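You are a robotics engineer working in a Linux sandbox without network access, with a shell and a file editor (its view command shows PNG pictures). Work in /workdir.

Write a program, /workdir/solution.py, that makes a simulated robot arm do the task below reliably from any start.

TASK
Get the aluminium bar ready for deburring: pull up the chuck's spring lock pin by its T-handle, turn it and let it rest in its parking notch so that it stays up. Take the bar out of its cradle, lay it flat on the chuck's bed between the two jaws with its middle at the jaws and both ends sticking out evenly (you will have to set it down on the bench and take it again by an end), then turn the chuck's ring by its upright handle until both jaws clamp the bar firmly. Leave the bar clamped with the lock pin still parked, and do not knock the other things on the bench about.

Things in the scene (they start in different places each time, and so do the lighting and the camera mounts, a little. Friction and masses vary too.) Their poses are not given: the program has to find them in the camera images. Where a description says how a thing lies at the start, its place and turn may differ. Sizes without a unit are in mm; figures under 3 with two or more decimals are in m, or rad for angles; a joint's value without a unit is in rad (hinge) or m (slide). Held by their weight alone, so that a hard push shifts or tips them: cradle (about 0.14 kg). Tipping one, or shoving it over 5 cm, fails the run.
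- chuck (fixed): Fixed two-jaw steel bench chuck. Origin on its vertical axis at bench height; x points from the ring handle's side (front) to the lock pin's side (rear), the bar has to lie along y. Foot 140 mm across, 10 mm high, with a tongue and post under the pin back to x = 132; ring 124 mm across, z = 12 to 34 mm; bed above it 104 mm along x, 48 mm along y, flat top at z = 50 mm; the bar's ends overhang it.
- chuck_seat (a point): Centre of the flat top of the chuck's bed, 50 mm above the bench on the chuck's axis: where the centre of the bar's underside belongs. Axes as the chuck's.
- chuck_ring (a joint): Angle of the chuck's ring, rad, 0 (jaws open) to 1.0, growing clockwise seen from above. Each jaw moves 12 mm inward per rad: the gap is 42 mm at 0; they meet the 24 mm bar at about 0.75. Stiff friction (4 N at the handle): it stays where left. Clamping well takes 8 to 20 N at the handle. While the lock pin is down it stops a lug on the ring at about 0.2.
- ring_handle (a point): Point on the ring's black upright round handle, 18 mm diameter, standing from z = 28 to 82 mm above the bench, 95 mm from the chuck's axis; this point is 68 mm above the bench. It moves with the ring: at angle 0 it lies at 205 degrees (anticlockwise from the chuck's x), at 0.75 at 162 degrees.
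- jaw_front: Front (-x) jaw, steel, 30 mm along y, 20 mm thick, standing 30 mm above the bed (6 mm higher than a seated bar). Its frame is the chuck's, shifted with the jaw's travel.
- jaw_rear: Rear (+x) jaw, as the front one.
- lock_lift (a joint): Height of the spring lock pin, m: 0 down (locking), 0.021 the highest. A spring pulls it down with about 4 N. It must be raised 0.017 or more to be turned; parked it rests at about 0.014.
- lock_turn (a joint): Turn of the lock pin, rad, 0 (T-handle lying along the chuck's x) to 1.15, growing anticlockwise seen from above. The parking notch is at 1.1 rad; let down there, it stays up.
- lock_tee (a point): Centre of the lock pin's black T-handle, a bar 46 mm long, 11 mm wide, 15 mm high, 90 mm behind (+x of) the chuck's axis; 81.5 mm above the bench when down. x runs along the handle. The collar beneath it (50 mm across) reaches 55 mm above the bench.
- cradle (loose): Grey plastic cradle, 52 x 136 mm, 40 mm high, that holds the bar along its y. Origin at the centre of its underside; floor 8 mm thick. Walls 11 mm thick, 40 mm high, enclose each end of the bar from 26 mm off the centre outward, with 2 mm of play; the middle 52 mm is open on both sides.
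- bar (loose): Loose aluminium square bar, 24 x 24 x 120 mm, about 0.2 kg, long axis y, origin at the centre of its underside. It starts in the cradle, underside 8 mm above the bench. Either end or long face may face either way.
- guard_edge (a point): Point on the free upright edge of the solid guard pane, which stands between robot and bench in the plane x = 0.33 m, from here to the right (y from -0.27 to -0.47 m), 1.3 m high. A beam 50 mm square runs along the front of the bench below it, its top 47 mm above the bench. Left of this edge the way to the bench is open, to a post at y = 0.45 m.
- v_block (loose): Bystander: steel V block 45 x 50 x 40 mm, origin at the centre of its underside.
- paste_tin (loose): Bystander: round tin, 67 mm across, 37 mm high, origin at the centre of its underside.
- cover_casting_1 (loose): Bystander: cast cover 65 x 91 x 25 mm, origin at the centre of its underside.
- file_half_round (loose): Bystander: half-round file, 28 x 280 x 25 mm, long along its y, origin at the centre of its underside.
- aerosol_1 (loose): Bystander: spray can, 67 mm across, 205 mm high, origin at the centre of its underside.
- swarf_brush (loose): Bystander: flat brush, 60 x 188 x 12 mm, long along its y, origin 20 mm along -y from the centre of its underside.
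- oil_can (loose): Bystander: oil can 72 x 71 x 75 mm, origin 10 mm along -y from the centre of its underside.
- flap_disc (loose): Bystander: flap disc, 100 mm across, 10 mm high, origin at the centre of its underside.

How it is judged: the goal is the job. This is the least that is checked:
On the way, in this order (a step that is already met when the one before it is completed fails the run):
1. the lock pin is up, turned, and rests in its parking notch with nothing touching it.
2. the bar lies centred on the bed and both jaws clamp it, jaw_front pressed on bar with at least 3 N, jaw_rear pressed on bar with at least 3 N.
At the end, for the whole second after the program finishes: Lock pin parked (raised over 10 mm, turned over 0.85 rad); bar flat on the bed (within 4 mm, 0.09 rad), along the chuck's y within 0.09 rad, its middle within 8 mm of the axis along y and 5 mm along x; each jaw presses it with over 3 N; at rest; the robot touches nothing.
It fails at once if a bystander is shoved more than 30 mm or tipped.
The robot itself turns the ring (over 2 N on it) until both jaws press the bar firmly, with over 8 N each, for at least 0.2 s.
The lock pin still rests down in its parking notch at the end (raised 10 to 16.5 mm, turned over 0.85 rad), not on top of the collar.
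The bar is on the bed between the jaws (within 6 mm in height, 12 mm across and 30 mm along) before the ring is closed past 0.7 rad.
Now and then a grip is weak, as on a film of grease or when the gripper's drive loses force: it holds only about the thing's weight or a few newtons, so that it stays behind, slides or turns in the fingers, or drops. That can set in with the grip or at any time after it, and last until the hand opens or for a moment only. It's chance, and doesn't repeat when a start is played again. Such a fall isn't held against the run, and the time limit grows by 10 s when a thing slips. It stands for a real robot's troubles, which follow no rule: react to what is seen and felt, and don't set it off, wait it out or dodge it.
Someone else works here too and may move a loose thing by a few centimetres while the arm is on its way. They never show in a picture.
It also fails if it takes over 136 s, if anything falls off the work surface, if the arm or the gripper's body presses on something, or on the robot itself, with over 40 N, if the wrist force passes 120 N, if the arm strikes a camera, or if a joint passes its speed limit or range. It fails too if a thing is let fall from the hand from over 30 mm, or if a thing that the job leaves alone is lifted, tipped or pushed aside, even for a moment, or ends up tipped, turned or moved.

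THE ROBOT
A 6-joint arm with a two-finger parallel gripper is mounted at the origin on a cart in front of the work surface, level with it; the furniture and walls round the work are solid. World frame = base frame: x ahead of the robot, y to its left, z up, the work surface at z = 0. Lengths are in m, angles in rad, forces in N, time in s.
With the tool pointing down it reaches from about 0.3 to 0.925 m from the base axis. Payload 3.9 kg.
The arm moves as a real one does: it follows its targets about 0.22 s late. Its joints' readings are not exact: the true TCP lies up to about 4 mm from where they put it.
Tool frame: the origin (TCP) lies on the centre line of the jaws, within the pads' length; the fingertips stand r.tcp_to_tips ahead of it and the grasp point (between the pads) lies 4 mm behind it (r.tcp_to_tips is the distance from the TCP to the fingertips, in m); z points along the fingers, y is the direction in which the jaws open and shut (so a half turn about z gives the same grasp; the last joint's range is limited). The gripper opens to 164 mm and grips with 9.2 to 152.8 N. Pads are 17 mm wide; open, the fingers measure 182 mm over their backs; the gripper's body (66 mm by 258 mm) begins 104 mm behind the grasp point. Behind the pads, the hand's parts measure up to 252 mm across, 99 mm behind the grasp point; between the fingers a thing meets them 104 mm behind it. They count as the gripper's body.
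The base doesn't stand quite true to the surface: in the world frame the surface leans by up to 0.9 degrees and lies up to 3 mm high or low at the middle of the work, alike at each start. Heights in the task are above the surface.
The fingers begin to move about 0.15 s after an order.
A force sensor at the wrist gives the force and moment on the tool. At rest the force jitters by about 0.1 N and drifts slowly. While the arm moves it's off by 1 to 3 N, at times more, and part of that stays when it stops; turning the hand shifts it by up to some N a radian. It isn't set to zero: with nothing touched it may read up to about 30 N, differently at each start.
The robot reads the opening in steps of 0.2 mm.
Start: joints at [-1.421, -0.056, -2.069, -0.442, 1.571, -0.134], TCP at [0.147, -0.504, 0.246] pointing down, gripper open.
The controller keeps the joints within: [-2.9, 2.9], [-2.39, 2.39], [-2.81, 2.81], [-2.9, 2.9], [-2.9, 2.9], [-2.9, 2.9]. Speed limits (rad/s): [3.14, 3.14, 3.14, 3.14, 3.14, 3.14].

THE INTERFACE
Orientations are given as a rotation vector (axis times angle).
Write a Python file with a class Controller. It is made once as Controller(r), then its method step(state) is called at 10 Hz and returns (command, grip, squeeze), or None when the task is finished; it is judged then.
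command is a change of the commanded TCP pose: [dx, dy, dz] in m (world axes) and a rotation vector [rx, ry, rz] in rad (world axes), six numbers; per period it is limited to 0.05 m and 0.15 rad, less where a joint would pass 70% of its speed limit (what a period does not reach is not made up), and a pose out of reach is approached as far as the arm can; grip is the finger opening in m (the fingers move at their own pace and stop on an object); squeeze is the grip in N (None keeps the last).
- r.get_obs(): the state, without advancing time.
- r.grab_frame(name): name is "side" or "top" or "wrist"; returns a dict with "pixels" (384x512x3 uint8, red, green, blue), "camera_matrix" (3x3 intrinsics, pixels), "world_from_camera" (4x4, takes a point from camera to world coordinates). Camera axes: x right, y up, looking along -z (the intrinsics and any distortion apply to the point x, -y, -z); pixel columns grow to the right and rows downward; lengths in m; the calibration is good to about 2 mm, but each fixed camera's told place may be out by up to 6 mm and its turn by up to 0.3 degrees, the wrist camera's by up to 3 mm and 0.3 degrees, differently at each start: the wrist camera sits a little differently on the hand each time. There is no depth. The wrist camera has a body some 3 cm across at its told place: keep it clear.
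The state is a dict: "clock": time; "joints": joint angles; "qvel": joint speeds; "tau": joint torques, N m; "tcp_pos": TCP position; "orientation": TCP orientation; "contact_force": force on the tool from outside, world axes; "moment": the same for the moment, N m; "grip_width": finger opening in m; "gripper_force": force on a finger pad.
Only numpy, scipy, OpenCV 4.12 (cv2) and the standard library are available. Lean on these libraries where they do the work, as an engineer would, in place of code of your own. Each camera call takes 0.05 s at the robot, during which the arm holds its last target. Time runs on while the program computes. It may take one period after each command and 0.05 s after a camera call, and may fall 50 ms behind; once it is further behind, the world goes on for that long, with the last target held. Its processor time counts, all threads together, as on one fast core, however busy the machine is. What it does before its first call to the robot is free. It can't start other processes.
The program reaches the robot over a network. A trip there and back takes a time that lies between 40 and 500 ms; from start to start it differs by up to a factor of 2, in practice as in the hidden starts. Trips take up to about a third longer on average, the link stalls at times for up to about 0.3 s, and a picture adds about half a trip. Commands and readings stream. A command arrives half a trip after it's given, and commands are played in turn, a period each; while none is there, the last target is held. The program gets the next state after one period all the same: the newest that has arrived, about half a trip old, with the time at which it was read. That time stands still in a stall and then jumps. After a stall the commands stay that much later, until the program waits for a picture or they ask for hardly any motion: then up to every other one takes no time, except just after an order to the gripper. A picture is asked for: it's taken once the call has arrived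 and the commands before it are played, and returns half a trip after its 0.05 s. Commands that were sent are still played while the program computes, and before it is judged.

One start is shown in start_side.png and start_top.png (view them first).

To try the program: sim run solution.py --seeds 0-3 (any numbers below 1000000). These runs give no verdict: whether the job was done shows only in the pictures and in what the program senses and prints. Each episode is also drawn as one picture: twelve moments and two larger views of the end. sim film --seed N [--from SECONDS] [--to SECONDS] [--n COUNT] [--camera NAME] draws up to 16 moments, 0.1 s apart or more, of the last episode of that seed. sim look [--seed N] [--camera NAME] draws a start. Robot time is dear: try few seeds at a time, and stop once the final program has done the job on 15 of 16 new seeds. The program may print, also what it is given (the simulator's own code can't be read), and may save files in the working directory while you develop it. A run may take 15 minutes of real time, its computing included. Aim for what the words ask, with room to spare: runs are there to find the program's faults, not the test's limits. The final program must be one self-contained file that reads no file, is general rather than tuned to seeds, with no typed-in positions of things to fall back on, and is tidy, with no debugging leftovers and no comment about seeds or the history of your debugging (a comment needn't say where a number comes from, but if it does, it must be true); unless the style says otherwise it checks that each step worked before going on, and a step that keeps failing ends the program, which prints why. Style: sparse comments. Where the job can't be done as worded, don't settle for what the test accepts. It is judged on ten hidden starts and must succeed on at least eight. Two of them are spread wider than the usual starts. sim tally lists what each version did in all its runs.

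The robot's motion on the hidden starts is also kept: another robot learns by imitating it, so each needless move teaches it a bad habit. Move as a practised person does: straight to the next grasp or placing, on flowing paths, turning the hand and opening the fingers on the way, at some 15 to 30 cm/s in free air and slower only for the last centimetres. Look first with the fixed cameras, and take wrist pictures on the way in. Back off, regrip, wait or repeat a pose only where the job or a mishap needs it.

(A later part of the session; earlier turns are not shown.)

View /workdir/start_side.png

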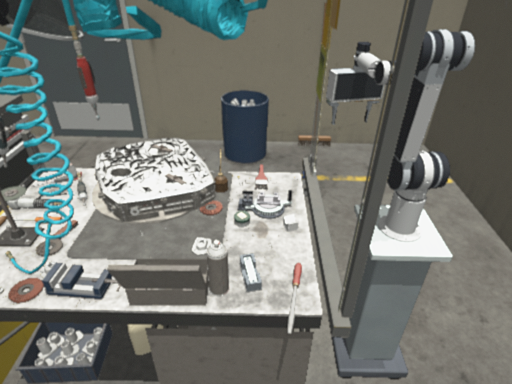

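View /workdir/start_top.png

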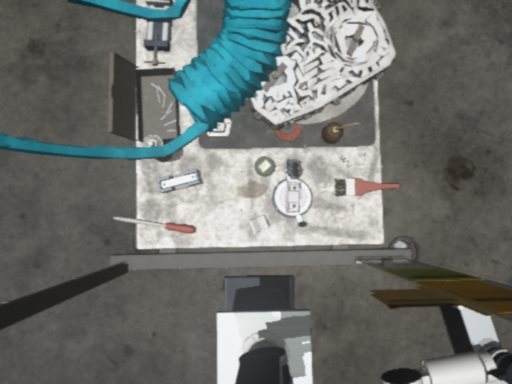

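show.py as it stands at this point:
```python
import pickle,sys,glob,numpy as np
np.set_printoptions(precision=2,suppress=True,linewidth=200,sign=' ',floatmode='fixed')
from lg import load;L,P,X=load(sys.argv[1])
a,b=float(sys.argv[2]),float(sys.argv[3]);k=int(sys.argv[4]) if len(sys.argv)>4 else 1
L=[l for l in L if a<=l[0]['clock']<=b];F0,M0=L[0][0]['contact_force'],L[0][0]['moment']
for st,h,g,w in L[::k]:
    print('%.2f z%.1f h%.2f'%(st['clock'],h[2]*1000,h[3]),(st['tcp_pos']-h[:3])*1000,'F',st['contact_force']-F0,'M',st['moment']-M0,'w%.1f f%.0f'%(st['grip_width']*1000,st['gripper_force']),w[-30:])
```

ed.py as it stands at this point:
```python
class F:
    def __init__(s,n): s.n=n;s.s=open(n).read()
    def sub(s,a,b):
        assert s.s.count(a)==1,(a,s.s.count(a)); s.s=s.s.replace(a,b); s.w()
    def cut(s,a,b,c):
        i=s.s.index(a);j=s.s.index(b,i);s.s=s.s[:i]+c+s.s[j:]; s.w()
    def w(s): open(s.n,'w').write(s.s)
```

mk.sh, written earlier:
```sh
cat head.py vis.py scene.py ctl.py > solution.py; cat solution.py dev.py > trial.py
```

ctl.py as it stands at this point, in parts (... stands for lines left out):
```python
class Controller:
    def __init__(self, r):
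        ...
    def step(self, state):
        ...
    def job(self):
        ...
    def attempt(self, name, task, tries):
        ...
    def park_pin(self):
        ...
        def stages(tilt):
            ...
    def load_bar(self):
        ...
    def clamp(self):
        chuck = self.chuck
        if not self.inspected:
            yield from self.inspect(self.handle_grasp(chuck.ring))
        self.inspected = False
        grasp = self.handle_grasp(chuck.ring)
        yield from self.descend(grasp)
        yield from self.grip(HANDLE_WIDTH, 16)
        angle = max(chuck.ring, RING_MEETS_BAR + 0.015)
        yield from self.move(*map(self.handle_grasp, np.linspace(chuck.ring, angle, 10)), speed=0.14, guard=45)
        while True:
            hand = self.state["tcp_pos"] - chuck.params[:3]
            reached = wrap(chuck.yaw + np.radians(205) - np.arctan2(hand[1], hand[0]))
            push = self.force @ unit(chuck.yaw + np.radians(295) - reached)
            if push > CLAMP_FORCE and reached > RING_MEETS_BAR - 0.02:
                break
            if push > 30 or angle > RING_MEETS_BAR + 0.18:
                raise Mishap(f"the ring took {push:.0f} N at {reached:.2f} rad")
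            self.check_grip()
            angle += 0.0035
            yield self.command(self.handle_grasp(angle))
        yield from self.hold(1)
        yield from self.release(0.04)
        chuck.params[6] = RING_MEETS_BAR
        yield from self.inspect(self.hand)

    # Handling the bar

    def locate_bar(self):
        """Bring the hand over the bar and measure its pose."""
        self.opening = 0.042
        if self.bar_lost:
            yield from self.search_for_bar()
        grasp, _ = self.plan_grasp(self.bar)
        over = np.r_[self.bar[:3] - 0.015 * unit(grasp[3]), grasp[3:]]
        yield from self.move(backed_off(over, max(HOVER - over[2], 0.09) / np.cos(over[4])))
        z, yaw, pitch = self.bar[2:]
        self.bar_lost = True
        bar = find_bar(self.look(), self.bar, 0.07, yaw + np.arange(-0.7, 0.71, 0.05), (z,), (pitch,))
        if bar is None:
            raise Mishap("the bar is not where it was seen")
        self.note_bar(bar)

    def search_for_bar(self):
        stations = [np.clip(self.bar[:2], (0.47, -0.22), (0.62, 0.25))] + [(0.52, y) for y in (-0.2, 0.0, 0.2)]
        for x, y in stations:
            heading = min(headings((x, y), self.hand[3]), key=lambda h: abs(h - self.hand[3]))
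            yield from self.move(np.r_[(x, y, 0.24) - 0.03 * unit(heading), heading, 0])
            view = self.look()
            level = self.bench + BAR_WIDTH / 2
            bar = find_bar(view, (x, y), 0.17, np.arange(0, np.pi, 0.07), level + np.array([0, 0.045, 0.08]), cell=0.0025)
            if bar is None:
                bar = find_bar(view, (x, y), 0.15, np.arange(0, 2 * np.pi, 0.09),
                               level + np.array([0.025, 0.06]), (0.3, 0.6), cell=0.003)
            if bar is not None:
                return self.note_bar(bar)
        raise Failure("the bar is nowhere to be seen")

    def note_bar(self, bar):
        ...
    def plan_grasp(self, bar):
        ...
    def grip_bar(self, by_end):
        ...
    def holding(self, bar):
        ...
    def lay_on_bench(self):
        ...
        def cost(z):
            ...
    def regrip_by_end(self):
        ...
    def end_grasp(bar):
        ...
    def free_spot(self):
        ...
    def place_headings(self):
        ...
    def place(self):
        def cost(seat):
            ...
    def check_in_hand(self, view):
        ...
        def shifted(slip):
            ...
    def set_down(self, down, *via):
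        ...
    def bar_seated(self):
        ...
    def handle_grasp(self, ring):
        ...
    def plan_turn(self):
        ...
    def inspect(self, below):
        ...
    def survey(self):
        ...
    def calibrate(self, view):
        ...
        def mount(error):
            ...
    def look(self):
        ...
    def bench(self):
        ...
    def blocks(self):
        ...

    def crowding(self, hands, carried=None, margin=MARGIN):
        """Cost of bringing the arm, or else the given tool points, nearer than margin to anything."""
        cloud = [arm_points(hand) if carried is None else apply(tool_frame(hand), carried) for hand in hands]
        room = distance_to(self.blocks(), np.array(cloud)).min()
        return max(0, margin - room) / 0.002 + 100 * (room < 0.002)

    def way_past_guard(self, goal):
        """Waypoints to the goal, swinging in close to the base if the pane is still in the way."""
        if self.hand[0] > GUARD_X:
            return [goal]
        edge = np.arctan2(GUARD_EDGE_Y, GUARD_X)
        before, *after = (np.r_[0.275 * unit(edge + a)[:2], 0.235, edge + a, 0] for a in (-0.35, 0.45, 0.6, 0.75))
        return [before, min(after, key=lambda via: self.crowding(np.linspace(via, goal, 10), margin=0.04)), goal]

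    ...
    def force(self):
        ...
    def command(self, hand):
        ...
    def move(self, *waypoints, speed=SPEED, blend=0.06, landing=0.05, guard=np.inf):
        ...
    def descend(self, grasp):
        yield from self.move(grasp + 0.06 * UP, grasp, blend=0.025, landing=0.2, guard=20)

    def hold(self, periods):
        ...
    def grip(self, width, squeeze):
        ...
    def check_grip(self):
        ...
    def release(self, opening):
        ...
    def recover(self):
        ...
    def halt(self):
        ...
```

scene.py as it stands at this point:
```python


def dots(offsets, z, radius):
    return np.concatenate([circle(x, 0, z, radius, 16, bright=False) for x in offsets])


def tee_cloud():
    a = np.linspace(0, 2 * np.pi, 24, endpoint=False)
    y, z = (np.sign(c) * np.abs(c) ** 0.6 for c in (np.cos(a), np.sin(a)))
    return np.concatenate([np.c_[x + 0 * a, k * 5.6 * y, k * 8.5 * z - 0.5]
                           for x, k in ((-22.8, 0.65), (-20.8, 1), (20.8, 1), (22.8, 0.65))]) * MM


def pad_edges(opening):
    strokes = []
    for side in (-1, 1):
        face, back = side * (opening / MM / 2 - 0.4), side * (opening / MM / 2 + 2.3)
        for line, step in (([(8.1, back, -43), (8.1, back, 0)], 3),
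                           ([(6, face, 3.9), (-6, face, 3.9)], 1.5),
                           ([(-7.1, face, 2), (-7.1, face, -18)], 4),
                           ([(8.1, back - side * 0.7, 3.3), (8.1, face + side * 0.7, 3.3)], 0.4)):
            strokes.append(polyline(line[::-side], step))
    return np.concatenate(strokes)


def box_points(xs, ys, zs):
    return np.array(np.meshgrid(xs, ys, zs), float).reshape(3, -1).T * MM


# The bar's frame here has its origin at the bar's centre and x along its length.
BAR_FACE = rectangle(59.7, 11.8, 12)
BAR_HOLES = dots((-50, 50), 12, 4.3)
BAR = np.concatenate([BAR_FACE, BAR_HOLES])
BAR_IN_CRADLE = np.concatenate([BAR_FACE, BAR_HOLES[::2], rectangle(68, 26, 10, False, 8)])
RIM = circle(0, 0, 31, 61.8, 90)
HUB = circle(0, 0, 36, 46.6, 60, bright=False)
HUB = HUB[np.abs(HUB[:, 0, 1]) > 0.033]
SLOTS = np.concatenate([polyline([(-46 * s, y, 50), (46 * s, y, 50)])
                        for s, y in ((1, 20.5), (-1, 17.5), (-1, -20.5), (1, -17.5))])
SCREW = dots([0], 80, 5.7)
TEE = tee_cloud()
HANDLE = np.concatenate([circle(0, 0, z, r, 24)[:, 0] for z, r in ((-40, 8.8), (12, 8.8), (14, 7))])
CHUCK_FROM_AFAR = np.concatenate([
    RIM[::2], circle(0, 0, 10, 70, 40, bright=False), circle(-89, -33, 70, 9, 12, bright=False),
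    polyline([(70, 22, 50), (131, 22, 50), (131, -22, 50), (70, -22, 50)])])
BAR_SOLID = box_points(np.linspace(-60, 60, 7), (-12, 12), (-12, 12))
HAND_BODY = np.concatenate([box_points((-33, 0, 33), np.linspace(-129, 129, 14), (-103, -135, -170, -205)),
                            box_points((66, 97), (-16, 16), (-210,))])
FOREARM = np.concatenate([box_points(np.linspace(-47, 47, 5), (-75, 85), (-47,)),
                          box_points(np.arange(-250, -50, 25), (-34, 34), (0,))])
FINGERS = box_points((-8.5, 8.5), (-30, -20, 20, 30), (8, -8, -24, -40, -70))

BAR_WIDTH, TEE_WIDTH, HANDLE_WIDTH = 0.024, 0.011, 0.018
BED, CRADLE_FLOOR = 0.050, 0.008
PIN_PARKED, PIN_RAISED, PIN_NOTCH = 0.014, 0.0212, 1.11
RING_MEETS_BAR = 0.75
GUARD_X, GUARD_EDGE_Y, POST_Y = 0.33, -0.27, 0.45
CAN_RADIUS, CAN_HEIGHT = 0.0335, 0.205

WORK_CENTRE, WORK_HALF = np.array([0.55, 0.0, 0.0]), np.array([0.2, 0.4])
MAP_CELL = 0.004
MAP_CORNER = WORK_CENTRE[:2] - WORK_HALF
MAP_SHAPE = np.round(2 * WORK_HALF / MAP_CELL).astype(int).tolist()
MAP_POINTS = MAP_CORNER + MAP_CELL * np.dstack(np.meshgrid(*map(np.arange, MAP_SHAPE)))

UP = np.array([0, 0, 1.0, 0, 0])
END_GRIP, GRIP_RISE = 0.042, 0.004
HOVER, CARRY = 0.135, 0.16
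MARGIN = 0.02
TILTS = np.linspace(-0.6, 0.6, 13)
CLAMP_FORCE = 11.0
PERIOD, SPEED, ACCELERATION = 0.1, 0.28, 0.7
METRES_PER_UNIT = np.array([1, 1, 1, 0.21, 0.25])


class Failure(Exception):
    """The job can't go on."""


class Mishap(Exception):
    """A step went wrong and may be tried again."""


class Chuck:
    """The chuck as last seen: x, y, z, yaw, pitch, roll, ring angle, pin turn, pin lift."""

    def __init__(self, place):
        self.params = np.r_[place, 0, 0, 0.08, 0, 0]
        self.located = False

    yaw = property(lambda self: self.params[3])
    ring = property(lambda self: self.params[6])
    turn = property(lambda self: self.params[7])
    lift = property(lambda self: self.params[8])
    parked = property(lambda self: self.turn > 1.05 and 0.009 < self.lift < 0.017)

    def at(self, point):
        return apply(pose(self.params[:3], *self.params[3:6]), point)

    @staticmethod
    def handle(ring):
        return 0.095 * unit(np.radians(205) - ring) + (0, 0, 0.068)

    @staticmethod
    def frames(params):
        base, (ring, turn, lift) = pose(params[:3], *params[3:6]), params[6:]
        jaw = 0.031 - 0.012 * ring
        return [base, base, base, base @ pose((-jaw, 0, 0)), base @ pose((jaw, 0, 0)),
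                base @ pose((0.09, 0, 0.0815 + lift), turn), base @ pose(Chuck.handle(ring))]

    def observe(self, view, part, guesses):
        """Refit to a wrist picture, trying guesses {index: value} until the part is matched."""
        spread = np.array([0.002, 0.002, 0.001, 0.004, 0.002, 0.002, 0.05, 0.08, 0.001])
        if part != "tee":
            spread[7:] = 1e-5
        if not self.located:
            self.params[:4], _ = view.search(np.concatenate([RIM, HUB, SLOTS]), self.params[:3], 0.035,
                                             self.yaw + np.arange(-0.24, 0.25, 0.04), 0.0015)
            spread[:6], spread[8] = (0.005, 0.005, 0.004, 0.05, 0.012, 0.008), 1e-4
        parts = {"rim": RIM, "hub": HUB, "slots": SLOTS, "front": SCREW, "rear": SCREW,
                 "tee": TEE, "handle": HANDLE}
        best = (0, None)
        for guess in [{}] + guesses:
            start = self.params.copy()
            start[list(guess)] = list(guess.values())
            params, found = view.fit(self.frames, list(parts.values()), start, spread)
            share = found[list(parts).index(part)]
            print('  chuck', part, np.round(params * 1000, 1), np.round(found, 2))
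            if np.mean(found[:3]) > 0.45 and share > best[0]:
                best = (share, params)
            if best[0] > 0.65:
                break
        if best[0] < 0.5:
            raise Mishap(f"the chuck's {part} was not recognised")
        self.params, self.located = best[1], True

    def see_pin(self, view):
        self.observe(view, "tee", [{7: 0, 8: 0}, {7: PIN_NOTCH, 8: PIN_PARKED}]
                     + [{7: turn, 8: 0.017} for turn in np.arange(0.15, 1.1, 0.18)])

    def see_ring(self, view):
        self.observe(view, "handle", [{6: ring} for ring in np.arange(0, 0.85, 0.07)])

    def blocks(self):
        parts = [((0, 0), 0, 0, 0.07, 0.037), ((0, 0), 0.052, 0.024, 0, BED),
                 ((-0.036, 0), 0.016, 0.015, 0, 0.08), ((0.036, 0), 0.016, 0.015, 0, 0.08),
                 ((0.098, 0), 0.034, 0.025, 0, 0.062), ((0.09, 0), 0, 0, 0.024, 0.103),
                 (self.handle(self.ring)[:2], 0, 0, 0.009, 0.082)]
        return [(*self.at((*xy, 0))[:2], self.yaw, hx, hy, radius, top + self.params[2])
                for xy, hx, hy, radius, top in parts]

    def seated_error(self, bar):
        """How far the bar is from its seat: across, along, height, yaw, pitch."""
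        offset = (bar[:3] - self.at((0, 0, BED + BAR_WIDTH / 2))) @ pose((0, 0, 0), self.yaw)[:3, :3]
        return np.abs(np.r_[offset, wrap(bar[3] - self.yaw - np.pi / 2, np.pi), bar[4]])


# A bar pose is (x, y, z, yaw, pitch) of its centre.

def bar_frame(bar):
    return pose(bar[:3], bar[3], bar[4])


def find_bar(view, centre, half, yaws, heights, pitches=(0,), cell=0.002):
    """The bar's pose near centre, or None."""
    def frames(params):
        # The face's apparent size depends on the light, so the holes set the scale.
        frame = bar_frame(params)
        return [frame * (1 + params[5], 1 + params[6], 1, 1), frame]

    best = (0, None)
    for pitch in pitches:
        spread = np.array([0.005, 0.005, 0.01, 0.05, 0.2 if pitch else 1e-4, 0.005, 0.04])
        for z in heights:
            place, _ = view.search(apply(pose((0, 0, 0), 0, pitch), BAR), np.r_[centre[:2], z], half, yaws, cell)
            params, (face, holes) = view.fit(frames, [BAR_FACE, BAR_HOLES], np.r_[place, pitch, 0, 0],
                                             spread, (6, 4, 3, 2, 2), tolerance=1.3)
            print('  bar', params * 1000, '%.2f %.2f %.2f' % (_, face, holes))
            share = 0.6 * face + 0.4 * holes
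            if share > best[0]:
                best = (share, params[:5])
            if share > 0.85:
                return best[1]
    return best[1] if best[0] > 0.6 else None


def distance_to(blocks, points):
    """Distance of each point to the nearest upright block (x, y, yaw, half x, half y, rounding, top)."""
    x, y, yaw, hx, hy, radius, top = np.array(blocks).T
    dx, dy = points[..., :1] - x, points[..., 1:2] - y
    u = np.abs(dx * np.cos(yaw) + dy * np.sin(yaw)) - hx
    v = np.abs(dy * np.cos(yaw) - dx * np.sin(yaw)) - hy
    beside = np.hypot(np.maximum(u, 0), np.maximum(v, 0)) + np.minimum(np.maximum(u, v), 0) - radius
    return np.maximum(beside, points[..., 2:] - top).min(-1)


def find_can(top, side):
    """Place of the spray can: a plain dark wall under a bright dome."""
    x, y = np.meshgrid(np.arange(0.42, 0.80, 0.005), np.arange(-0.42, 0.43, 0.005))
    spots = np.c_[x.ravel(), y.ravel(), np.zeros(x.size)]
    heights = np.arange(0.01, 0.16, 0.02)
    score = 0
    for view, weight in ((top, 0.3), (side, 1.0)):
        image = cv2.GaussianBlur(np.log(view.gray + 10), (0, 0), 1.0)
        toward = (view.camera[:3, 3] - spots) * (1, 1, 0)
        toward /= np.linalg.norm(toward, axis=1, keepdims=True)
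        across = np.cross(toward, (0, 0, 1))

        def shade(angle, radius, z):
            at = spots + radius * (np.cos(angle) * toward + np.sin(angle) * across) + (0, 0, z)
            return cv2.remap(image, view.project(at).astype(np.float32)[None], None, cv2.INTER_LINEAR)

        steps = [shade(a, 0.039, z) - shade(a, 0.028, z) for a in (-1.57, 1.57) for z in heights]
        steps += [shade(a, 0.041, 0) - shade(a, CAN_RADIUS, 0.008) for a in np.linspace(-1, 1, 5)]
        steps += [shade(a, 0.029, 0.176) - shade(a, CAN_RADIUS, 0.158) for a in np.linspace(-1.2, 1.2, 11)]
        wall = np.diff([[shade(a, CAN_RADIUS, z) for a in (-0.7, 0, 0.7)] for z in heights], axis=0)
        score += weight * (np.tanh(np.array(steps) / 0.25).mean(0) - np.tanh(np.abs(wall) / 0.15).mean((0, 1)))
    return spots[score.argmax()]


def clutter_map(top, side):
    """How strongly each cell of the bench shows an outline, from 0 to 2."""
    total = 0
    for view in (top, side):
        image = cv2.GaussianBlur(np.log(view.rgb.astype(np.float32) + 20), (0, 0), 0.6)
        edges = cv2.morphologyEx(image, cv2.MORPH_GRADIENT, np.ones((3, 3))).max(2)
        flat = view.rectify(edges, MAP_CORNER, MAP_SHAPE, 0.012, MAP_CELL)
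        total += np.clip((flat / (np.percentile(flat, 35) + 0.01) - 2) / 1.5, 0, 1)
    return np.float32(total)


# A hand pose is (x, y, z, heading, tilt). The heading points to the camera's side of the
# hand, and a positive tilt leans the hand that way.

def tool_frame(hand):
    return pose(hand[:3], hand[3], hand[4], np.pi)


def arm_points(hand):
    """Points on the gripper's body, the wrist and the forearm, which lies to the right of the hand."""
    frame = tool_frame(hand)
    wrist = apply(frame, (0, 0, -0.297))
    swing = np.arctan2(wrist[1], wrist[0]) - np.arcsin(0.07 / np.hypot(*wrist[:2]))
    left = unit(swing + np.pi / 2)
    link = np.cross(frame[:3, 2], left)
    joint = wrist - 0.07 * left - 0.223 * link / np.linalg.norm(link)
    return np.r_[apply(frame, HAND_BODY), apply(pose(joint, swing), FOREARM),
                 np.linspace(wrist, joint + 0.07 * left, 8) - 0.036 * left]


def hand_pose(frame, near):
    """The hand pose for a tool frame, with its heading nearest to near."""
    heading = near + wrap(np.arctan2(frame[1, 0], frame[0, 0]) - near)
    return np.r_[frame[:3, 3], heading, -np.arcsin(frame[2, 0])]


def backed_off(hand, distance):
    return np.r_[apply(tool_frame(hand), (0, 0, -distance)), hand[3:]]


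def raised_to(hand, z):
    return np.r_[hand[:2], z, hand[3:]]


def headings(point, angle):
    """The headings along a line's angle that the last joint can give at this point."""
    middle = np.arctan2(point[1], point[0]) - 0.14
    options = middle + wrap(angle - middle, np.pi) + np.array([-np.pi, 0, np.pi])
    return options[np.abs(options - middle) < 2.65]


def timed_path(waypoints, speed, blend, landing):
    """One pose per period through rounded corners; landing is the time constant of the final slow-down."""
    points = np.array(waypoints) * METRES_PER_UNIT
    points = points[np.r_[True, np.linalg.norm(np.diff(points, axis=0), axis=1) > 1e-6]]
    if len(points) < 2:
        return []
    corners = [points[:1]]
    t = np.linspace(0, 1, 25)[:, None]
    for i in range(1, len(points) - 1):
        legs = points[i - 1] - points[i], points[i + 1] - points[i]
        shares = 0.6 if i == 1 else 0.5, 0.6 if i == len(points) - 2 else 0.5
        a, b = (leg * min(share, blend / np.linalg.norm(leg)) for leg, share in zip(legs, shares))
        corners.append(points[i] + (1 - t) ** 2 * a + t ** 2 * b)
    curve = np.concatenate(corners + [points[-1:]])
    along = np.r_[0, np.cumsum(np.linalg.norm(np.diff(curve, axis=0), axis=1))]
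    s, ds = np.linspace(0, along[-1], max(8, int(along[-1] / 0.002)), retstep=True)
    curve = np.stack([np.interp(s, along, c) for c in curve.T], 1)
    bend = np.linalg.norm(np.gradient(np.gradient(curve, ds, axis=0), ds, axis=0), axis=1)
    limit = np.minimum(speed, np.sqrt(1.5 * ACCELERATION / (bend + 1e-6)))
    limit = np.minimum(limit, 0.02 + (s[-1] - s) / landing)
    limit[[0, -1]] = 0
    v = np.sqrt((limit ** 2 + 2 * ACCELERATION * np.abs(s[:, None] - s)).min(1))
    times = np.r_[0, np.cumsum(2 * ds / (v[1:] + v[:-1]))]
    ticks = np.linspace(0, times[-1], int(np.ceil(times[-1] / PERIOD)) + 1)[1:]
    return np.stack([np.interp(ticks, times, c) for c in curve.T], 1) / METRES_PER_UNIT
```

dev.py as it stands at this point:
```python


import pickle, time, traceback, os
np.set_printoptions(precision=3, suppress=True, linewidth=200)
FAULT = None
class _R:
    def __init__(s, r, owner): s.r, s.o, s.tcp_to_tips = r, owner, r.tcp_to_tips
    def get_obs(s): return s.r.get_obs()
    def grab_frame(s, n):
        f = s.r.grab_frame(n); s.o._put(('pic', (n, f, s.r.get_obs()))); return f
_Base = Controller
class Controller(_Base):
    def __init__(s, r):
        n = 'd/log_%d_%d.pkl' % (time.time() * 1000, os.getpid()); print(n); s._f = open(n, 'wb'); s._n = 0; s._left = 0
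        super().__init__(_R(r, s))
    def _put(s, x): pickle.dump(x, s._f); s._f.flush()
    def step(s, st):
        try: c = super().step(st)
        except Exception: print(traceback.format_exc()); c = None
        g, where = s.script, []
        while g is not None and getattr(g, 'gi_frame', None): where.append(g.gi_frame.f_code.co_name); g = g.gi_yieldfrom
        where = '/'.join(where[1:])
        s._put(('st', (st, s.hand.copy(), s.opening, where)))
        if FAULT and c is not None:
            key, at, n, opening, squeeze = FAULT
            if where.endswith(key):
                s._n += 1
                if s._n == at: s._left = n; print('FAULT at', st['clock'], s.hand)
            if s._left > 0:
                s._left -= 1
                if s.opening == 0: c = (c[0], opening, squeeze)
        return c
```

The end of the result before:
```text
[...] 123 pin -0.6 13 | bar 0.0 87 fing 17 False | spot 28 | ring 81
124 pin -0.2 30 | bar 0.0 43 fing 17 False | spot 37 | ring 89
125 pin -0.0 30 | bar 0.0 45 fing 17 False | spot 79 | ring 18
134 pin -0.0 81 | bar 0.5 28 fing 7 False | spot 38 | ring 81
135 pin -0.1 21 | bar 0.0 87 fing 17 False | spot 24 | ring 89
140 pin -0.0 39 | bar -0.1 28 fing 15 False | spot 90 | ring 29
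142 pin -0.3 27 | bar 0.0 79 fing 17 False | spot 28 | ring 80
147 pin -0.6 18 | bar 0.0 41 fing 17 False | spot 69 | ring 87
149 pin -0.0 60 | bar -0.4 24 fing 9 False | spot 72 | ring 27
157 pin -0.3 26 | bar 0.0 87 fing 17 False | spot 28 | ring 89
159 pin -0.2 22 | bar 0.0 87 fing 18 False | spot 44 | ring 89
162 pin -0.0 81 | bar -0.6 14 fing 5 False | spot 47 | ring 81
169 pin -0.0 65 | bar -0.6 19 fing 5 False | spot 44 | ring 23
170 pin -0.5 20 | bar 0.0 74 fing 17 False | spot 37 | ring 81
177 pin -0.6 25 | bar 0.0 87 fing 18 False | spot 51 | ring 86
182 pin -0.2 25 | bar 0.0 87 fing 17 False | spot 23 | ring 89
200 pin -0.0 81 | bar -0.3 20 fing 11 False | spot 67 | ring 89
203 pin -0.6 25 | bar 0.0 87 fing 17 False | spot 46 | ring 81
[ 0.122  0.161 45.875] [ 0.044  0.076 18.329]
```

```bash
cd /workdir; cat > run.sh <<'E'
# run.sh program seeds... : parallel single-seed runs, brief output
p=$1; shift
for s in "$@"; do sim run $p --seeds $s > d/out_$s.txt 2>&1; grep -v "^      \(chuck\|calib\|bar \)\|drawn\|^1 run\|printed" d/out_$s.txt; done
E
sh run.sh trial.py 162 8 109 9 10 11
```

```text
seed 162: ran (41.01 s, 0.51 s of it while the program computed)
  peaks (forces smoothed over 0.04 s; joint_speed as a share of its limit): {'wrist_N': 34.17, 'joint_speed': 0.39}
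    d/log_1799218059512_5077.pkl
      survey [ 0.529 -0.114  0.     0.1  ] 0.72 [0.568 0.264 0.02  2.16  0.   ] 0.63 [0.665 0.33  0.   ]
      touch 0.3177756118126207
      in hand [ 0.384  0.304  0.493  8.163 -8.222] 0.94 1.0
      touch -0.5875366838675455
      seat [ 0.633  0.426  1.247 13.203  0.   ]
      seat [0.463 0.448 0.949 0.051 0.   ]
    Done: the bar is clamped and the lock pin is parked.
seed 8: ran (38.82 s, 0.92 s of it while the program computed)
  peaks (forces smoothed over 0.04 s; joint_speed as a share of its limit): {'wrist_N': 28.04, 'joint_speed': 0.36}
    d/log_1799218122012_5098.pkl
      survey [ 0.49  -0.084  0.     0.2  ] 0.74 [0.577 0.216 0.02  1.26  0.   ] 0.54 [0.7  0.31 0.  ]
      touch 1.2530991716417499
      in hand [ -0.126   0.012   1.151  -0.4   -17.93 ] 0.98 1.0
      touch -0.42129374002325415
      seat [0.329 1.207 1.093 1.236 0.   ]
      seat [0.144 1.116 0.643 1.346 0.   ]
    Done: the bar is clamped and the lock pin is parked.
seed 109: ran (37.88 s, 0.68 s of it while the program computed)
  peaks (forces smoothed over 0.04 s; joint_speed as a share of its limit): {'wrist_N': 37.33, 'joint_speed': 0.41}
    d/log_1799218185854_5118.pkl
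      survey [ 0.523  0.18   0.    -0.1  ] 0.77 [ 0.511 -0.198  0.02   1.35   0.   ] 0.66 [0.695 0.325 0.   ]
      touch 0.21208749621572098
      in hand [ -0.111   0.04    1.349   2.479 -19.88 ] 1.0 1.0
      touch 0.3351460811819168
      seat [0.117 0.398 0.683 4.371 0.   ]
      seat [0.075 0.28  0.273 0.217 0.   ]
    Done: the bar is clamped and the lock pin is parked.
seed 9: ran (40.63 s, 0.78 s of it while the program computed)
  peaks (forces smoothed over 0.04 s; joint_speed as a share of its limit): {'wrist_N': 36.7, 'joint_speed': 0.4}
    d/log_1799218243578_5141.pkl
      survey [0.499 0.252 0.    0.2  ] 0.67 [ 0.508 -0.078  0.02   2.07   0.   ] 0.44 [0.685 0.37  0.   ]
      touch -0.616512749282901
      in hand [  0.125   0.027   0.78    4.403 -20.941] 0.98 1.0
      touch -0.47127127538991453
      seat [0.279 0.424 0.048 6.974 0.   ]
      seat [0.011 0.511 0.295 0.716 0.   ]
    Done: the bar is clamped and the lock pin is parked.
seed 10: ran (44.73 s, 0.82 s of it while the program computed)
  peaks (forces smoothed over 0.04 s; joint_speed as a share of its limit): {'wrist_N': 30.41, 'joint_speed': 0.38}
    d/log_1799218321115_5161.pkl
      survey [ 0.529 -0.18   0.    -0.2  ] 0.67 [0.616 0.15  0.02  2.25  0.   ] 0.66 [0.68  0.305 0.   ]
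      touch 1.4897079576031182
    22.6 s, trying to lay the bar in the chuck: the grip was lost
      in hand [ 0.806  0.05  -0.047 10.923 -1.543] 1.0 1.0
      touch -0.6298299296832732
      seat [ 0.148  0.719  0.086 21.831  0.   ]
      seat [0.067 0.727 0.152 0.156 0.   ]
    Done: the bar is clamped and the lock pin is parked.
seed 11: ran (36.88 s, 0.91 s of it while the program computed)
  peaks (forces smoothed over 0.04 s; joint_speed as a share of its limit): {'wrist_N': 32.11, 'joint_speed': 0.38}
    d/log_1799218395277_5187.pkl
      survey [ 0.529 -0.138  0.    -0.3  ] 0.62 [0.565 0.087 0.02  0.45  0.   ] 0.73 [0.67 0.31 0.  ]
      touch 1.5352017556491404
      in hand [  0.033  -0.113   0.856  -0.889 -17.92 ] 1.0 1.0
      touch -0.12720584451737793
      seat [0.765 1.577 0.193 0.708 0.   ]
      seat [0.419 1.504 0.404 0.398 0.   ]
    Done: the bar is clamped and the lock pin is parked.
```

```bash
cd /workdir; cat d/out_10.txt | sed -n 8,18p; python3 show.py -2 20 23.5 1; python3 show.py -1 30 37 2; grep -o "pics/.*png" d/out_10.txt; cp $(grep -o "pics/.*png" d/out_10.txt) a.png
```

View /workdir/a.png

```text
      chuck tee [ 526.6 -184.1   -0.7 -245.3    7.1    1.9  126.4 1109.7   13.6] [0.91 0.8  0.98 0.   1.   0.94 0.  ]
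      bar [ 613.349  145.321   19.998 2265.843   -0.      -0.168    0.581] 0.93 1.00 1.00
      touch 1.4897079576031182
    22.6 s, trying to lay the bar in the chuck: the grip was lost
      bar [ 476.633  145.899   12.404 2516.984    0.      -0.828  -19.442] 0.83 0.96 1.00
      bar [ 477.304  146.23    11.916 2518.15    -0.      -0.733  -20.389] 0.79 0.94 1.00
      in hand [ 0.806  0.05  -0.047 10.923 -1.543] 1.0 1.0
      chuck tee [ 526.1 -184.3   -0.9 -242.7    8.2    1.5  113.4 1104.9   13.9] [0.89 0.6  0.78 1.   1.   0.98 1.  ]
      touch -0.6298299296832732
      bar [ 526.688 -184.634   60.488 1306.127    0.      -1.373  -32.761] 0.77 1.00 1.00
      chuck handle [ 526.2 -183.7   -1.4 -242.8    8.9    1.4  113.3 1104.9   13.9] [0.87 0.88 1.   1.   1.   0.   1.  ]
20.06 z17.8 h2.52 [ 0.70 -0.06 -0.32] F [ 0.00  0.00  0.00] M [ 0.00  0.00  0.00] w23.8 f30 _bar/lay_on_bench/release/hold
20.15 z17.8 h2.52 [ 0.99 -0.01 -0.33] F [-0.52  0.25  2.74] M [-0.01  0.20 -0.00] w23.8 f30 _bar/lay_on_bench/release/hold
20.25 z17.8 h2.52 [ 1.29  0.04 -0.35] F [-1.09  0.09  6.51] M [-0.03  0.37 -0.00] w23.8 f30 _bar/lay_on_bench/release/hold
20.35 z17.8 h2.52 [ 1.57  0.08 -0.36] F [-1.37  0.33  8.49] M [-0.01  0.51 -0.00] w23.8 f30 _bar/lay_on_bench/release/hold
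20.45 z17.8 h2.52 [-1.33  2.11 -0.29] F [ 4.94  0.28 -1.35] M [ 0.10 -1.10 -0.01] w23.8 f30 pt/load_bar/regrip_by_end/move
20.56 z17.7 h2.52 [-10.43   7.97  -0.21] F [ 3.26  0.28 -5.26] M [ 0.03 -0.82  0.00] w23.8 f30 pt/load_bar/regrip_by_end/move
20.66 z17.6 h2.52 [-22.82  16.41  -0.12] F [ 2.04  0.54 -8.52] M [ 0.04 -0.61  0.00] w24.9 f0 pt/load_bar/regrip_by_end/move
20.75 z17.5 h2.52 [-31.39  22.34  -0.04] F [ 2.30  0.25 -8.96] M [ 0.01 -0.62 -0.01] w35.1 f0 pt/load_bar/regrip_by_end/move
20.86 z17.5 h2.52 [-34.23  24.39   0.20] F [ 2.30  0.34 -8.57] M [ 0.02 -0.63 -0.02] w39.5 f0 pt/load_bar/regrip_by_end/move
20.96 z17.5 h2.52 [-34.21  24.09   0.07] F [ 1.42  0.73 -9.22] M [ 0.06 -0.49 -0.01] w39.9 f0 grip_by_end/grip_bar/grip/hold
21.06 z17.5 h2.52 [-30.33  21.81   0.67] F [ 1.59  1.49 -8.15] M [ 0.09 -0.52 -0.00] w40.1 f0 grip_by_end/grip_bar/grip/hold
21.16 z17.5 h2.52 [-22.94  16.77   0.74] F [ 2.44  0.79 -8.97] M [ 0.05 -0.55 -0.00] w40.1 f0 grip_by_end/grip_bar/grip/hold
21.26 z17.5 h2.52 [-14.05  10.41   0.65] F [ 2.73 -0.06 -8.77] M [-0.02 -0.65 -0.01] w40.1 f0 grip_by_end/grip_bar/grip/hold
21.36 z17.5 h2.52 [-6.94  5.12  0.52] F [ 3.06  0.07 -8.52] M [-0.05 -0.68  0.00] w40.1 f0 grip_by_end/grip_bar/grip/hold
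21.46 z17.5 h2.52 [-2.97  2.05  0.40] F [ 3.29  0.31 -9.14] M [-0.02 -0.66 -0.01] w40.1 f0 grip_by_end/grip_bar/grip/hold
21.55 z17.5 h2.52 [-1.34  0.77  0.32] F [ 2.81  0.16 -8.96] M [-0.02 -0.63 -0.01] w39.3 f0 grip_by_end/grip_bar/grip/hold
21.64 z17.5 h2.52 [-0.62  0.25  0.29] F [ 2.12  0.27 -8.49] M [ 0.01 -0.63 -0.01] w29.6 f0 grip_by_end/grip_bar/grip/hold
21.76 z21.0 h2.52 [-0.26  0.02 -3.21] F [ 1.90  0.66 -7.99] M [ 0.06 -0.48 -0.01] w23.4 f80 attempt/load_bar/place/move
21.86 z31.2 h2.52 [ -0.14  -0.05 -13.47] F [ 1.78  0.52 -8.15] M [ 0.06 -0.47 -0.01] w23.4 f80 attempt/load_bar/place/move
21.94 z48.4 h2.52 [ -0.08  -0.10 -30.65] F [ 1.91  0.24 -8.43] M [ 0.00 -0.49 -0.01] w24.0 f11 attempt/load_bar/place/move
22.05 z72.5 h2.52 [ -0.06  -0.14 -54.72] F [ 1.84  0.18 -8.39] M [ 0.04 -0.48 -0.00] w24.0 f6 attempt/load_bar/place/move
22.16 z100.2 h2.51 [ -0.05   0.19 -82.45] F [ 2.03  0.30 -7.96] M [ 0.06 -0.55 -0.01] w24.0 f6 attempt/load_bar/place/move
22.26 z126.3 h2.50 [  -0.49    5.14 -108.19] F [  2.88   0.32 -10.32] M [ 0.04 -0.66 -0.02] w24.0 f6 attempt/load_bar/place/move
22.35 z145.0 h2.46 [  -0.81   16.14 -123.23] F [ 2.44  0.66 -9.72] M [ 0.06 -0.63 -0.01] w24.0 f6 attempt/load_bar/place/move
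22.45 z156.3 h2.40 [  -0.84   33.44 -125.44] F [  2.33  -0.45 -10.81] M [-0.04 -0.55 -0.01] w23.2 f5 attempt/load_bar/place/move
22.56 z156.3 h2.40 [  -0.37   33.50 -108.89] F [  2.61  -0.31 -11.27] M [ 0.02 -0.59 -0.01] w2.7 f0 attempt/recover/release/hold
22.66 z156.3 h2.40 [  0.25  33.43 -87.79] F [ 2.74  0.03 -9.98] M [ 0.05 -0.58 -0.00] w0.5 f0 attempt/recover/release/hold
22.76 z156.3 h2.40 [  0.90  31.90 -63.39] F [ 3.54  1.16 -8.43] M [ 0.12 -0.62 -0.01] w0.5 f0 attempt/recover/release/hold
22.86 z156.3 h2.40 [  1.31  26.85 -39.73] F [ 1.31  1.86 -7.41] M [ 0.16 -0.62  0.01] w0.5 f0 attempt/recover/release/hold
22.96 z158.9 h2.40 [  0.67  16.57 -23.24] F [ 2.78 -0.33 -7.32] M [-0.06 -0.60  0.01] w0.5 f0 locate_bar/search_for_bar/move
23.04 z166.7 h2.40 [ -1.49   7.44 -20.49] F [ 2.65 -0.89 -6.37] M [-0.12 -0.63  0.01] w0.7 f0 locate_bar/search_for_bar/move
23.15 z179.8 h2.40 [ -5.55  -0.24 -27.24] F [ 2.30 -0.25 -8.05] M [-0.10 -0.59  0.02] w11.9 f0 locate_bar/search_for_bar/move
23.26 z198.1 h2.40 [-10.83  -5.42 -43.35] F [ 2.65 -0.45 -8.86] M [-0.05 -0.59  0.00] w27.6 f0 locate_bar/search_for_bar/move
23.36 z216.4 h2.40 [-15.75  -9.12 -60.83] F [ 2.12 -0.28 -8.89] M [-0.04 -0.60  0.01] w39.5 f0 locate_bar/search_for_bar/move
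23.46 z229.5 h2.40 [-19.04 -11.37 -72.77] F [ 2.11 -0.13 -9.54] M [-0.03 -0.58  0.02] w41.7 f0 locate_bar/search_for_bar/move
30.04 z66.5 h0.06 [-0.02 -0.99 19.53] F [ 0.00  0.00  0.00] M [ 0.00  0.00  0.00] w40.1 f0 attempt/clamp/grip/hold
30.24 z66.5 h0.06 [-0.23 -0.75  6.29] F [-0.01  0.13  0.24] M [ 0.01 -0.01  0.00] w40.1 f0 attempt/clamp/grip/hold
30.44 z66.5 h0.06 [-0.04 -0.41  1.58] F [ 0.13  0.29  0.74] M [ 0.01  0.00  0.01] w40.1 f0 attempt/clamp/grip/hold
30.63 z66.5 h0.06 [ 0.06 -0.23  0.62] F [ 0.67  0.47  0.95] M [ 0.01 -0.00  0.01] w25.1 f0 attempt/clamp/grip/hold
30.84 z66.5 h0.00 [ 0.17 -5.79  0.46] F [-3.08  2.29  6.42] M [ 0.51  0.95  0.07] w17.8 f16 attempt/clamp/move
31.04 z66.5 h-0.12 [ -0.47 -17.17   0.41] F [-3.15  2.22  7.45] M [ 0.57  1.08  0.06] w17.8 f16 attempt/clamp/move
31.23 z66.6 h-0.24 [ -2.49 -28.31   0.41] F [-0.78 -2.08  3.86] M [-0.53  0.33  0.18] w17.8 f16 attempt/clamp/move
31.43 z66.6 h-0.36 [ -5.93 -34.29   0.26] F [-7.07 -3.15 12.48] M [-0.66  1.78  0.14] w17.8 f16 attempt/clamp/move
31.63 z66.7 h-0.48 [-10.14 -34.96   0.21] F [-11.85  -2.11  18.74] M [-0.53  3.12  0.08] w17.8 f16 attempt/clamp/move
31.83 z66.7 h-0.60 [-14.32 -33.80   0.12] F [-17.06  -0.03  24.04] M [-0.18  4.45  0.03] w17.8 f16 attempt/clamp/move
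32.04 z66.7 h-0.66 [-14.44 -26.82   0.21] F [-7.04 -1.94 12.22] M [-0.55  1.89 -0.04] w17.8 f16 attempt/clamp/move
32.24 z66.7 h-0.66 [-10.45 -16.65   0.20] F [-12.12  -0.40  17.01] M [ 0.04  2.98 -0.08] w17.8 f16 attempt/clamp
32.44 z66.7 h-0.67 [-5.53 -7.61  0.21] F [-10.83   1.18  16.91] M [ 0.31  2.97 -0.13] w17.8 f16 attempt/clamp
32.64 z66.7 h-0.68 [-2.87 -3.53  0.24] F [-7.91  0.03 13.74] M [-0.01  2.29 -0.16] w17.8 f16 attempt/clamp
32.84 z66.8 h-0.68 [-2.30 -2.68  0.24] F [-7.58  0.19 12.76] M [-0.06  2.16 -0.13] w17.8 f16 attempt/clamp
33.04 z66.8 h-0.69 [-2.24 -2.55  0.23] F [-8.62 -0.05 13.34] M [-0.20  2.35 -0.12] w17.8 f16 attempt/clamp
33.24 z66.8 h-0.70 [-2.34 -2.67  0.22] F [-10.96  -1.69  15.17] M [-0.45  2.96 -0.08] w17.8 f16 attempt/clamp
33.44 z66.8 h-0.71 [-2.52 -2.85  0.19] F [-13.17  -1.73  17.48] M [-0.51  3.55 -0.04] w17.8 f16 attempt/clamp
33.64 z66.8 h-0.71 [-2.47 -2.81  0.18] F [-15.24  -2.38  19.52] M [-0.65  4.14 -0.01] w17.8 f16 attempt/clamp/hold
33.84 z66.8 h-0.71 [-2.26 -2.61  0.14] F [-17.61  -2.62  21.90] M [-0.78  4.73 -0.06] w17.8 f16 attempt/clamp/release/hold
34.04 z66.8 h-0.71 [-2.03 -2.41  0.12] F [-19.91  -3.50  24.18] M [-0.95  5.32 -0.10] w17.8 f16 attempt/clamp/release/hold
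34.24 z78.4 h-0.71 [ -1.93  -2.32 -11.57] F [-20.76  -3.64  25.33] M [-0.96  5.55 -0.10] w17.8 f16 attempt/clamp/inspect/move
34.44 z113.4 h-0.71 [ -0.86  -0.22 -46.70] F [-0.06  0.24  0.44] M [ 0.09 -0.01 -0.09] w33.9 f0 attempt/clamp/inspect/move
34.64 z148.3 h-0.71 [ -0.76   0.02 -80.68] F [-0.31 -0.24 -0.65] M [ 0.05 -0.00 -0.08] w39.9 f0 attempt/clamp/inspect/move
34.84 z160.0 h-0.71 [ -0.30  -0.08 -78.36] F [ 0.66  0.18 -0.31] M [ 0.06  0.00 -0.08] w40.1 f0 attempt/clamp/inspect/move
pics/film_22_10.png
```

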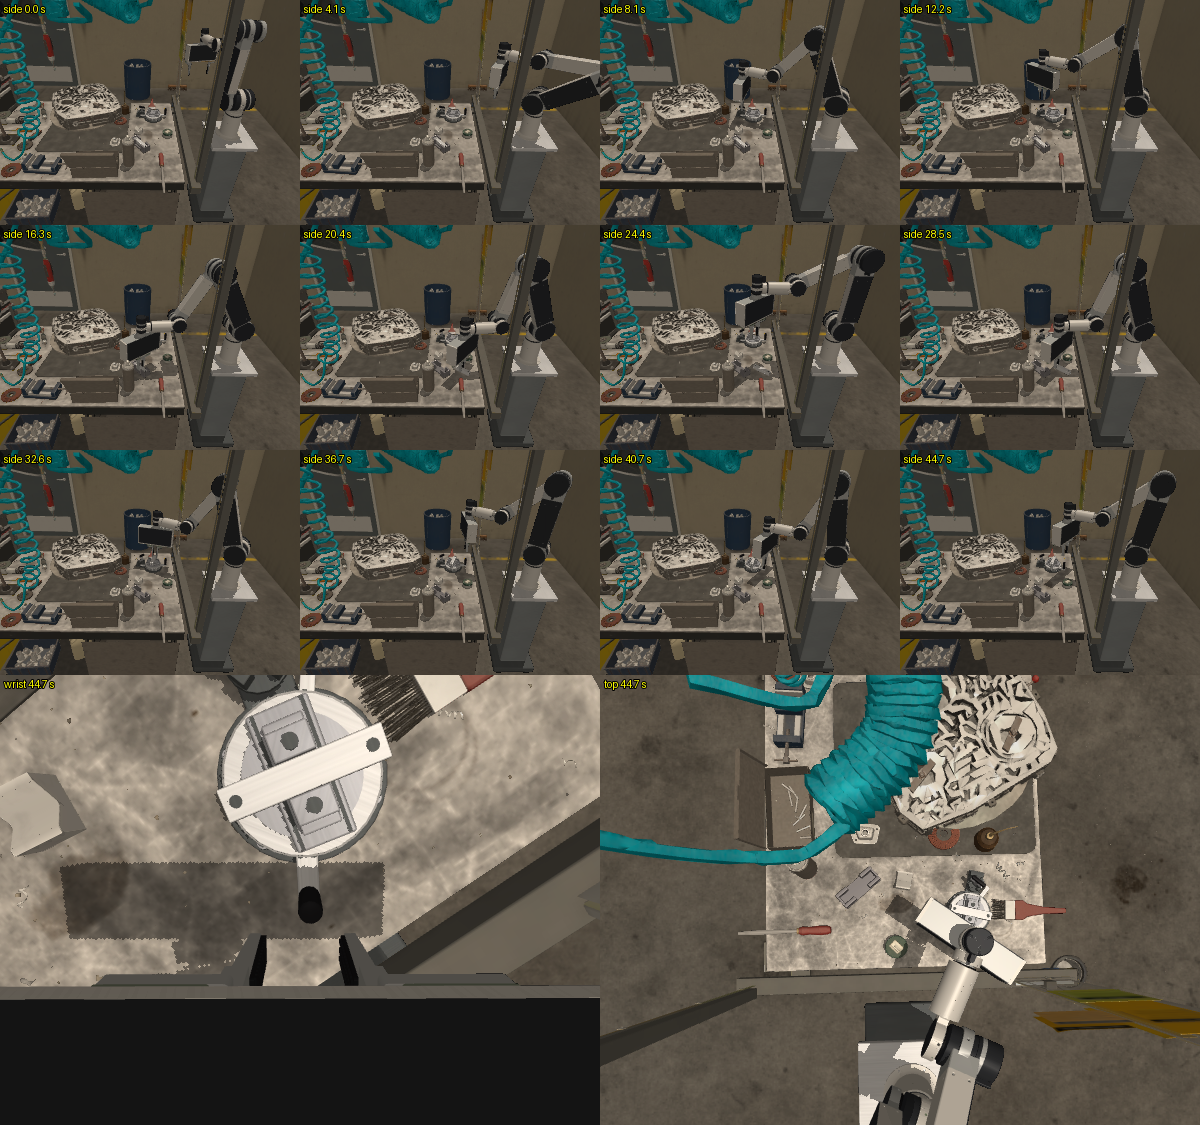

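```bash
cd /workdir; python3 - <<'E'
from ed import F
s=F('ctl.py')
s.cut("    def locate_bar","    def search_for_bar",'''    def locate_bar(self):
        """Bring the hand over the bar and measure its pose, following it if it has been moved."""
        self.opening = 0.042
        if self.bar_lost:
            yield from self.search_for_bar()
        self.bar_lost = True
        for _ in range(2):
            expected = self.bar
            grasp, _ = self.plan_grasp(expected)
            over = np.r_[expected[:3] - 0.025 * unit(grasp[3]), grasp[3:]]
            yield from self.move(*self.way_to(backed_off(over, 0.08 / np.cos(over[4]))))
            yaws = expected[3] + np.arange(-0.7, 0.71, 0.05)
            bar = find_bar(self.look(), expected, 0.06, yaws, [expected[2]], [expected[4]])
            if bar is None:
                raise Mishap("the bar is not where it was seen")
            self.note_bar(bar)
            if np.linalg.norm(bar[:2] - expected[:2]) < 0.025:
                return

''')
s.sub("    def way_past_guard",'''    def way_to(self, goal):
        """Waypoints to the goal: straight, or over the top if something is in between."""
        def cost(way):
            legs = np.concatenate([np.linspace(a, b, 8) for a, b in zip([self.hand, *way], way)])
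            return len(way) + self.crowding(legs) + self.crowding(legs, FINGERS)

        top = max(self.hand[2], goal[2] + 0.03, HOVER)
        return min([[goal], [raised_to(goal, top), goal]], key=cost)

    def way_past_guard''')
s.sub('''        yield from self.move(grasp + 0.06 * UP, grasp, blend=0.025''','''        lead_in = min(0.06, 0.025 + 0.6 * np.linalg.norm(grasp[:2] - self.hand[:2]))
        yield from self.move(grasp + lead_in * UP, grasp, blend=0.025''')
s.sub("self.grip(HANDLE_WIDTH, 16)","self.grip(HANDLE_WIDTH, 13)")
s.sub('''        yield from self.inspect(self.hand)
''','''        yield from self.inspect(self.hand)
        if chuck.ring < RING_MEETS_BAR - 0.015:
            raise Mishap("the jaws have not met the bar")
''')
s=F('scene.py')
s.sub("CLAMP_FORCE = 11.0","CLAMP_FORCE = 12.0")
E
sh mk.sh; cat > fault.sh <<'E'
sed "s|^FAULT = None|FAULT = $2|" trial.py > ft.py; sim run ft.py --seeds $1 > d/out_f.txt 2>&1; grep -v "^      \(calib\|seat\|survey\|touch\)\|^1 run\|printed" d/out_f.txt
E
sh fault.sh 12 "('park_pin/move', 54, 3, 0.0135, 35)"; sh fault.sh 13 "('lay_on_bench/set_down/move', 5, 3, 0.027, 30)";  sh fault.sh 14 "('place/set_down/move', 1, 8, 0.0, 9.2)"
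```

```text
seed 12: ran (36.48 s, 0.88 s of it while the program computed)
  peaks (forces smoothed over 0.04 s; joint_speed as a share of its limit): {'wrist_N': 33.61, 'joint_speed': 0.39}
    d/log_1799218537225_5260.pkl
      chuck tee [546.8 180.9   0.9 206.8   3.2   1.2 120.6  -1.7   0. ] [0.91 0.96 1.   1.   1.   0.84 0.  ]
    FAULT at 9.1917 [ 0.635  0.199  0.104  1.172 -0.2  ]
      chuck tee [ 546.9  180.9    1.6  206.8    4.2    1.3  146.9 1085.5   13.9] [0.86 1.   1.   0.   1.   1.   0.  ]
      bar [ 550.762  -58.466   20.494 1386.284   -0.       0.437   -6.997] 0.67 0.90 1.00
      in hand [  0.22    0.069   1.06    2.84  -13.082] 0.94 1.0
      chuck tee [ 546.5  180.5    1.3  206.8    5.1    1.6  136.  1086.8   14.3] [0.88 0.55 1.   1.   1.   1.   1.  ]
      bar [ 546.842  179.956   62.173 1772.977    0.      -1.046  -20.928] 0.61 0.92 1.00
      chuck handle [ 546.7  180.7    0.9  206.6    5.7    1.6  135.7 1086.8   14.3] [0.84 0.19 0.97 1.   1.   0.   1.  ]
      bar [ 547.805  180.052   62.853 1776.509    0.      -1.572  -24.242] 0.61 0.97 1.00
      chuck handle [ 547.2  180.6    1.4  206.4    5.6    1.4  755.7 1086.8   14.3] [0.88 0.   1.   1.   1.   0.   1.  ]
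    Done: the bar is clamped and the lock pin is parked.
seed 12 drawn, picture: /workdir/pics/film_24_12.png
seed 13: ran (27.87 s, 3.92 s of it while the program computed)
  peaks (forces smoothed over 0.04 s; joint_speed as a share of its limit): {'wrist_N': 9.76, 'joint_speed': 0.33}
    d/log_1799218585739_5282.pkl
      chuck tee [ 539.   107.6    0.7 -163.6   -1.2   -3.2   58.8    2.2    0. ] [0.91 0.77 0.99 1.   1.   0.67 0.  ]
      chuck tee [ 539.2  108.1    1.4 -164.8   -0.2   -2.8   80.3 1107.8   13.7] [0.8  0.93 0.96 0.   1.   1.   0.  ]
      bar [ 484.904 -134.001   22.355 1222.435   -0.       1.277   -9.679] 0.64 0.95 1.00
    FAULT at 15.2 [ 0.492 -0.137  0.089  1.235 -0.   ]
    16.0 s, trying to lay the bar in the chuck: the grip was lost
      bar [ 484.128 -132.953   14.741 1400.953   -0.       0.228   -2.888] 0.51 0.19 0.47
      bar [ 498.232 -120.262   57.036 1223.872   -0.       0.007   -4.004] 0.47 0.43 0.22
      bar [ 493.723 -137.122   92.649 1375.78     0.      -0.744    3.241] 0.56 0.25 0.47
      bar [ 484.103 -134.103   43.282 1277.448  319.687    0.084   -1.963] 0.55 0.51 0.19
      bar [ 491.063 -131.286   73.673 4455.606  268.629   -0.748   13.492] 0.55 0.32 0.38
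      bar [ 490.83  -117.665   40.573 4546.051  630.032   -0.013    7.398] 0.51 0.31 0.28
      bar [ 494.509 -120.348   74.764 4524.321  603.946   -0.331   -1.154] 0.57 0.24 0.50
      bar [ 681.83  -111.352   17.325 1570.896   -0.      -0.072    2.456] 0.52 0.48 0.25
      bar [ 485.064 -134.327   43.191 1351.813    0.      -1.804    5.413] 0.50 0.38 0.44
      bar [ 489.768 -141.973   95.054 1368.562    0.      -0.866   15.363] 0.54 0.26 0.56
      bar [ 484.885 -134.648   43.84  1117.485  154.263   -0.185    5.217] 0.54 0.38 0.38
      bar [ 490.92  -134.287   73.545 4248.536  364.739   -0.094    2.983] 0.56 0.42 0.00
      bar [ 671.986 -114.637   42.414 1458.369  283.86     0.009    2.654] 0.51 0.50 0.28
      bar [ 488.171 -136.187   75.33  1133.355  426.954   -0.576   10.219] 0.54 0.36 0.38
      bar [ 523.678  117.221   16.633 3014.43     0.       0.013    9.738] 0.49 0.10 0.38
      bar [ 557.198  107.427   56.008 2997.564   -0.      -0.462    2.064] 0.60 0.44 0.44
      bar [ 545.923   99.956  103.22  3015.598    0.       0.309    4.822] 0.49 0.40 0.47
      bar [ 525.316  113.465   39.798 3033.754  221.69     0.235    2.005] 0.50 0.23 0.38
      bar [ 558.981  100.326   73.249 3064.649  265.281    0.174   -4.901] 0.51 0.27 0.25
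      bar [ 533.169  114.551   41.759 3041.977  531.431    0.097   12.815] 0.55 0.33 0.16
      bar [ 563.306   99.784   72.833 3117.97   502.537    0.182    3.912] 0.49 0.25 0.44
      bar [ 683.521  118.369   16.064 1573.118    0.       0.069    1.895] 0.52 0.47 0.12
      bar [ 566.475  146.946   61.187 2972.445   -0.       0.066   24.557] 0.53 0.49 0.44
      bar [ 569.902  153.746   95.48  2963.066   -0.       0.382   12.167] 0.52 0.56 0.41
      bar [ 671.151  101.944   46.164 4798.213  199.994   -0.106   21.917] 0.50 0.58 0.00
      bar [ 562.589  151.496   78.496 6031.625  326.353    0.255   19.196] 0.56 0.49 0.50
      bar [638.122 135.59   39.903 -26.733 463.976   0.129 -13.543] 0.51 0.36 0.16
      bar [ 572.626  141.396   67.433 3246.258  620.807   -0.035  -30.745] 0.52 0.33 0.44
    Stopped: the bar is nowhere to be seen
seed 13 drawn, picture: /workdir/pics/film_25_13.png
seed 14: ran (35.33 s, 0.64 s of it while the program computed)
  peaks (forces smoothed over 0.04 s; joint_speed as a share of its limit): {'wrist_N': 29.75, 'joint_speed': 0.39}
    d/log_1799218634276_5304.pkl
      chuck tee [505.9 128.1   0.5 -49.5  -0.2  -1.5  90.4   0.6   0. ] [0.88 0.56 1.   1.   1.   0.91 0.  ]
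      chuck tee [ 505.9  128.2    1.4  -49.2    1.    -1.2   96.1 1106.2   13.6] [0.8  1.   0.96 0.   1.   0.95 0.  ]
      bar [ 632.831 -162.668   18.971 1697.44    -0.       1.023   -5.427] 0.72 0.97 1.00
      in hand [  0.131  -0.01    0.815   1.35  -11.54 ] 1.0 1.0
      chuck tee [ 505.   128.     1.2  -48.6    2.4   -1.1   86.8 1108.6   14.1] [0.88 1.   1.   1.   1.   0.98 1.  ]
    FAULT at 22.325 [ 0.504  0.086  0.157  1.522 -0.   ]
      bar [ 504.982  127.632   62.08  1519.412   -0.      -2.007  -38.113] 0.69 0.97 1.00
      chuck handle [ 505.4  128.     0.8  -48.6    3.2   -0.7   86.4 1108.6   14.1] [0.81 1.   1.   1.   1.   0.   1.  ]
      bar [ 506.354  127.334   62.686 1521.123   -0.      -2.397  -30.829] 0.78 1.00 1.00
      chuck handle [ 506.   127.7    1.   -48.7    3.8   -0.9  755.8 1108.6   14.1] [0.91 0.5  1.   1.   0.94 0.   1.  ]
    Done: the bar is clamped and the lock pin is parked.
seed 14 drawn, picture: /workdir/pics/film_26_14.png
```

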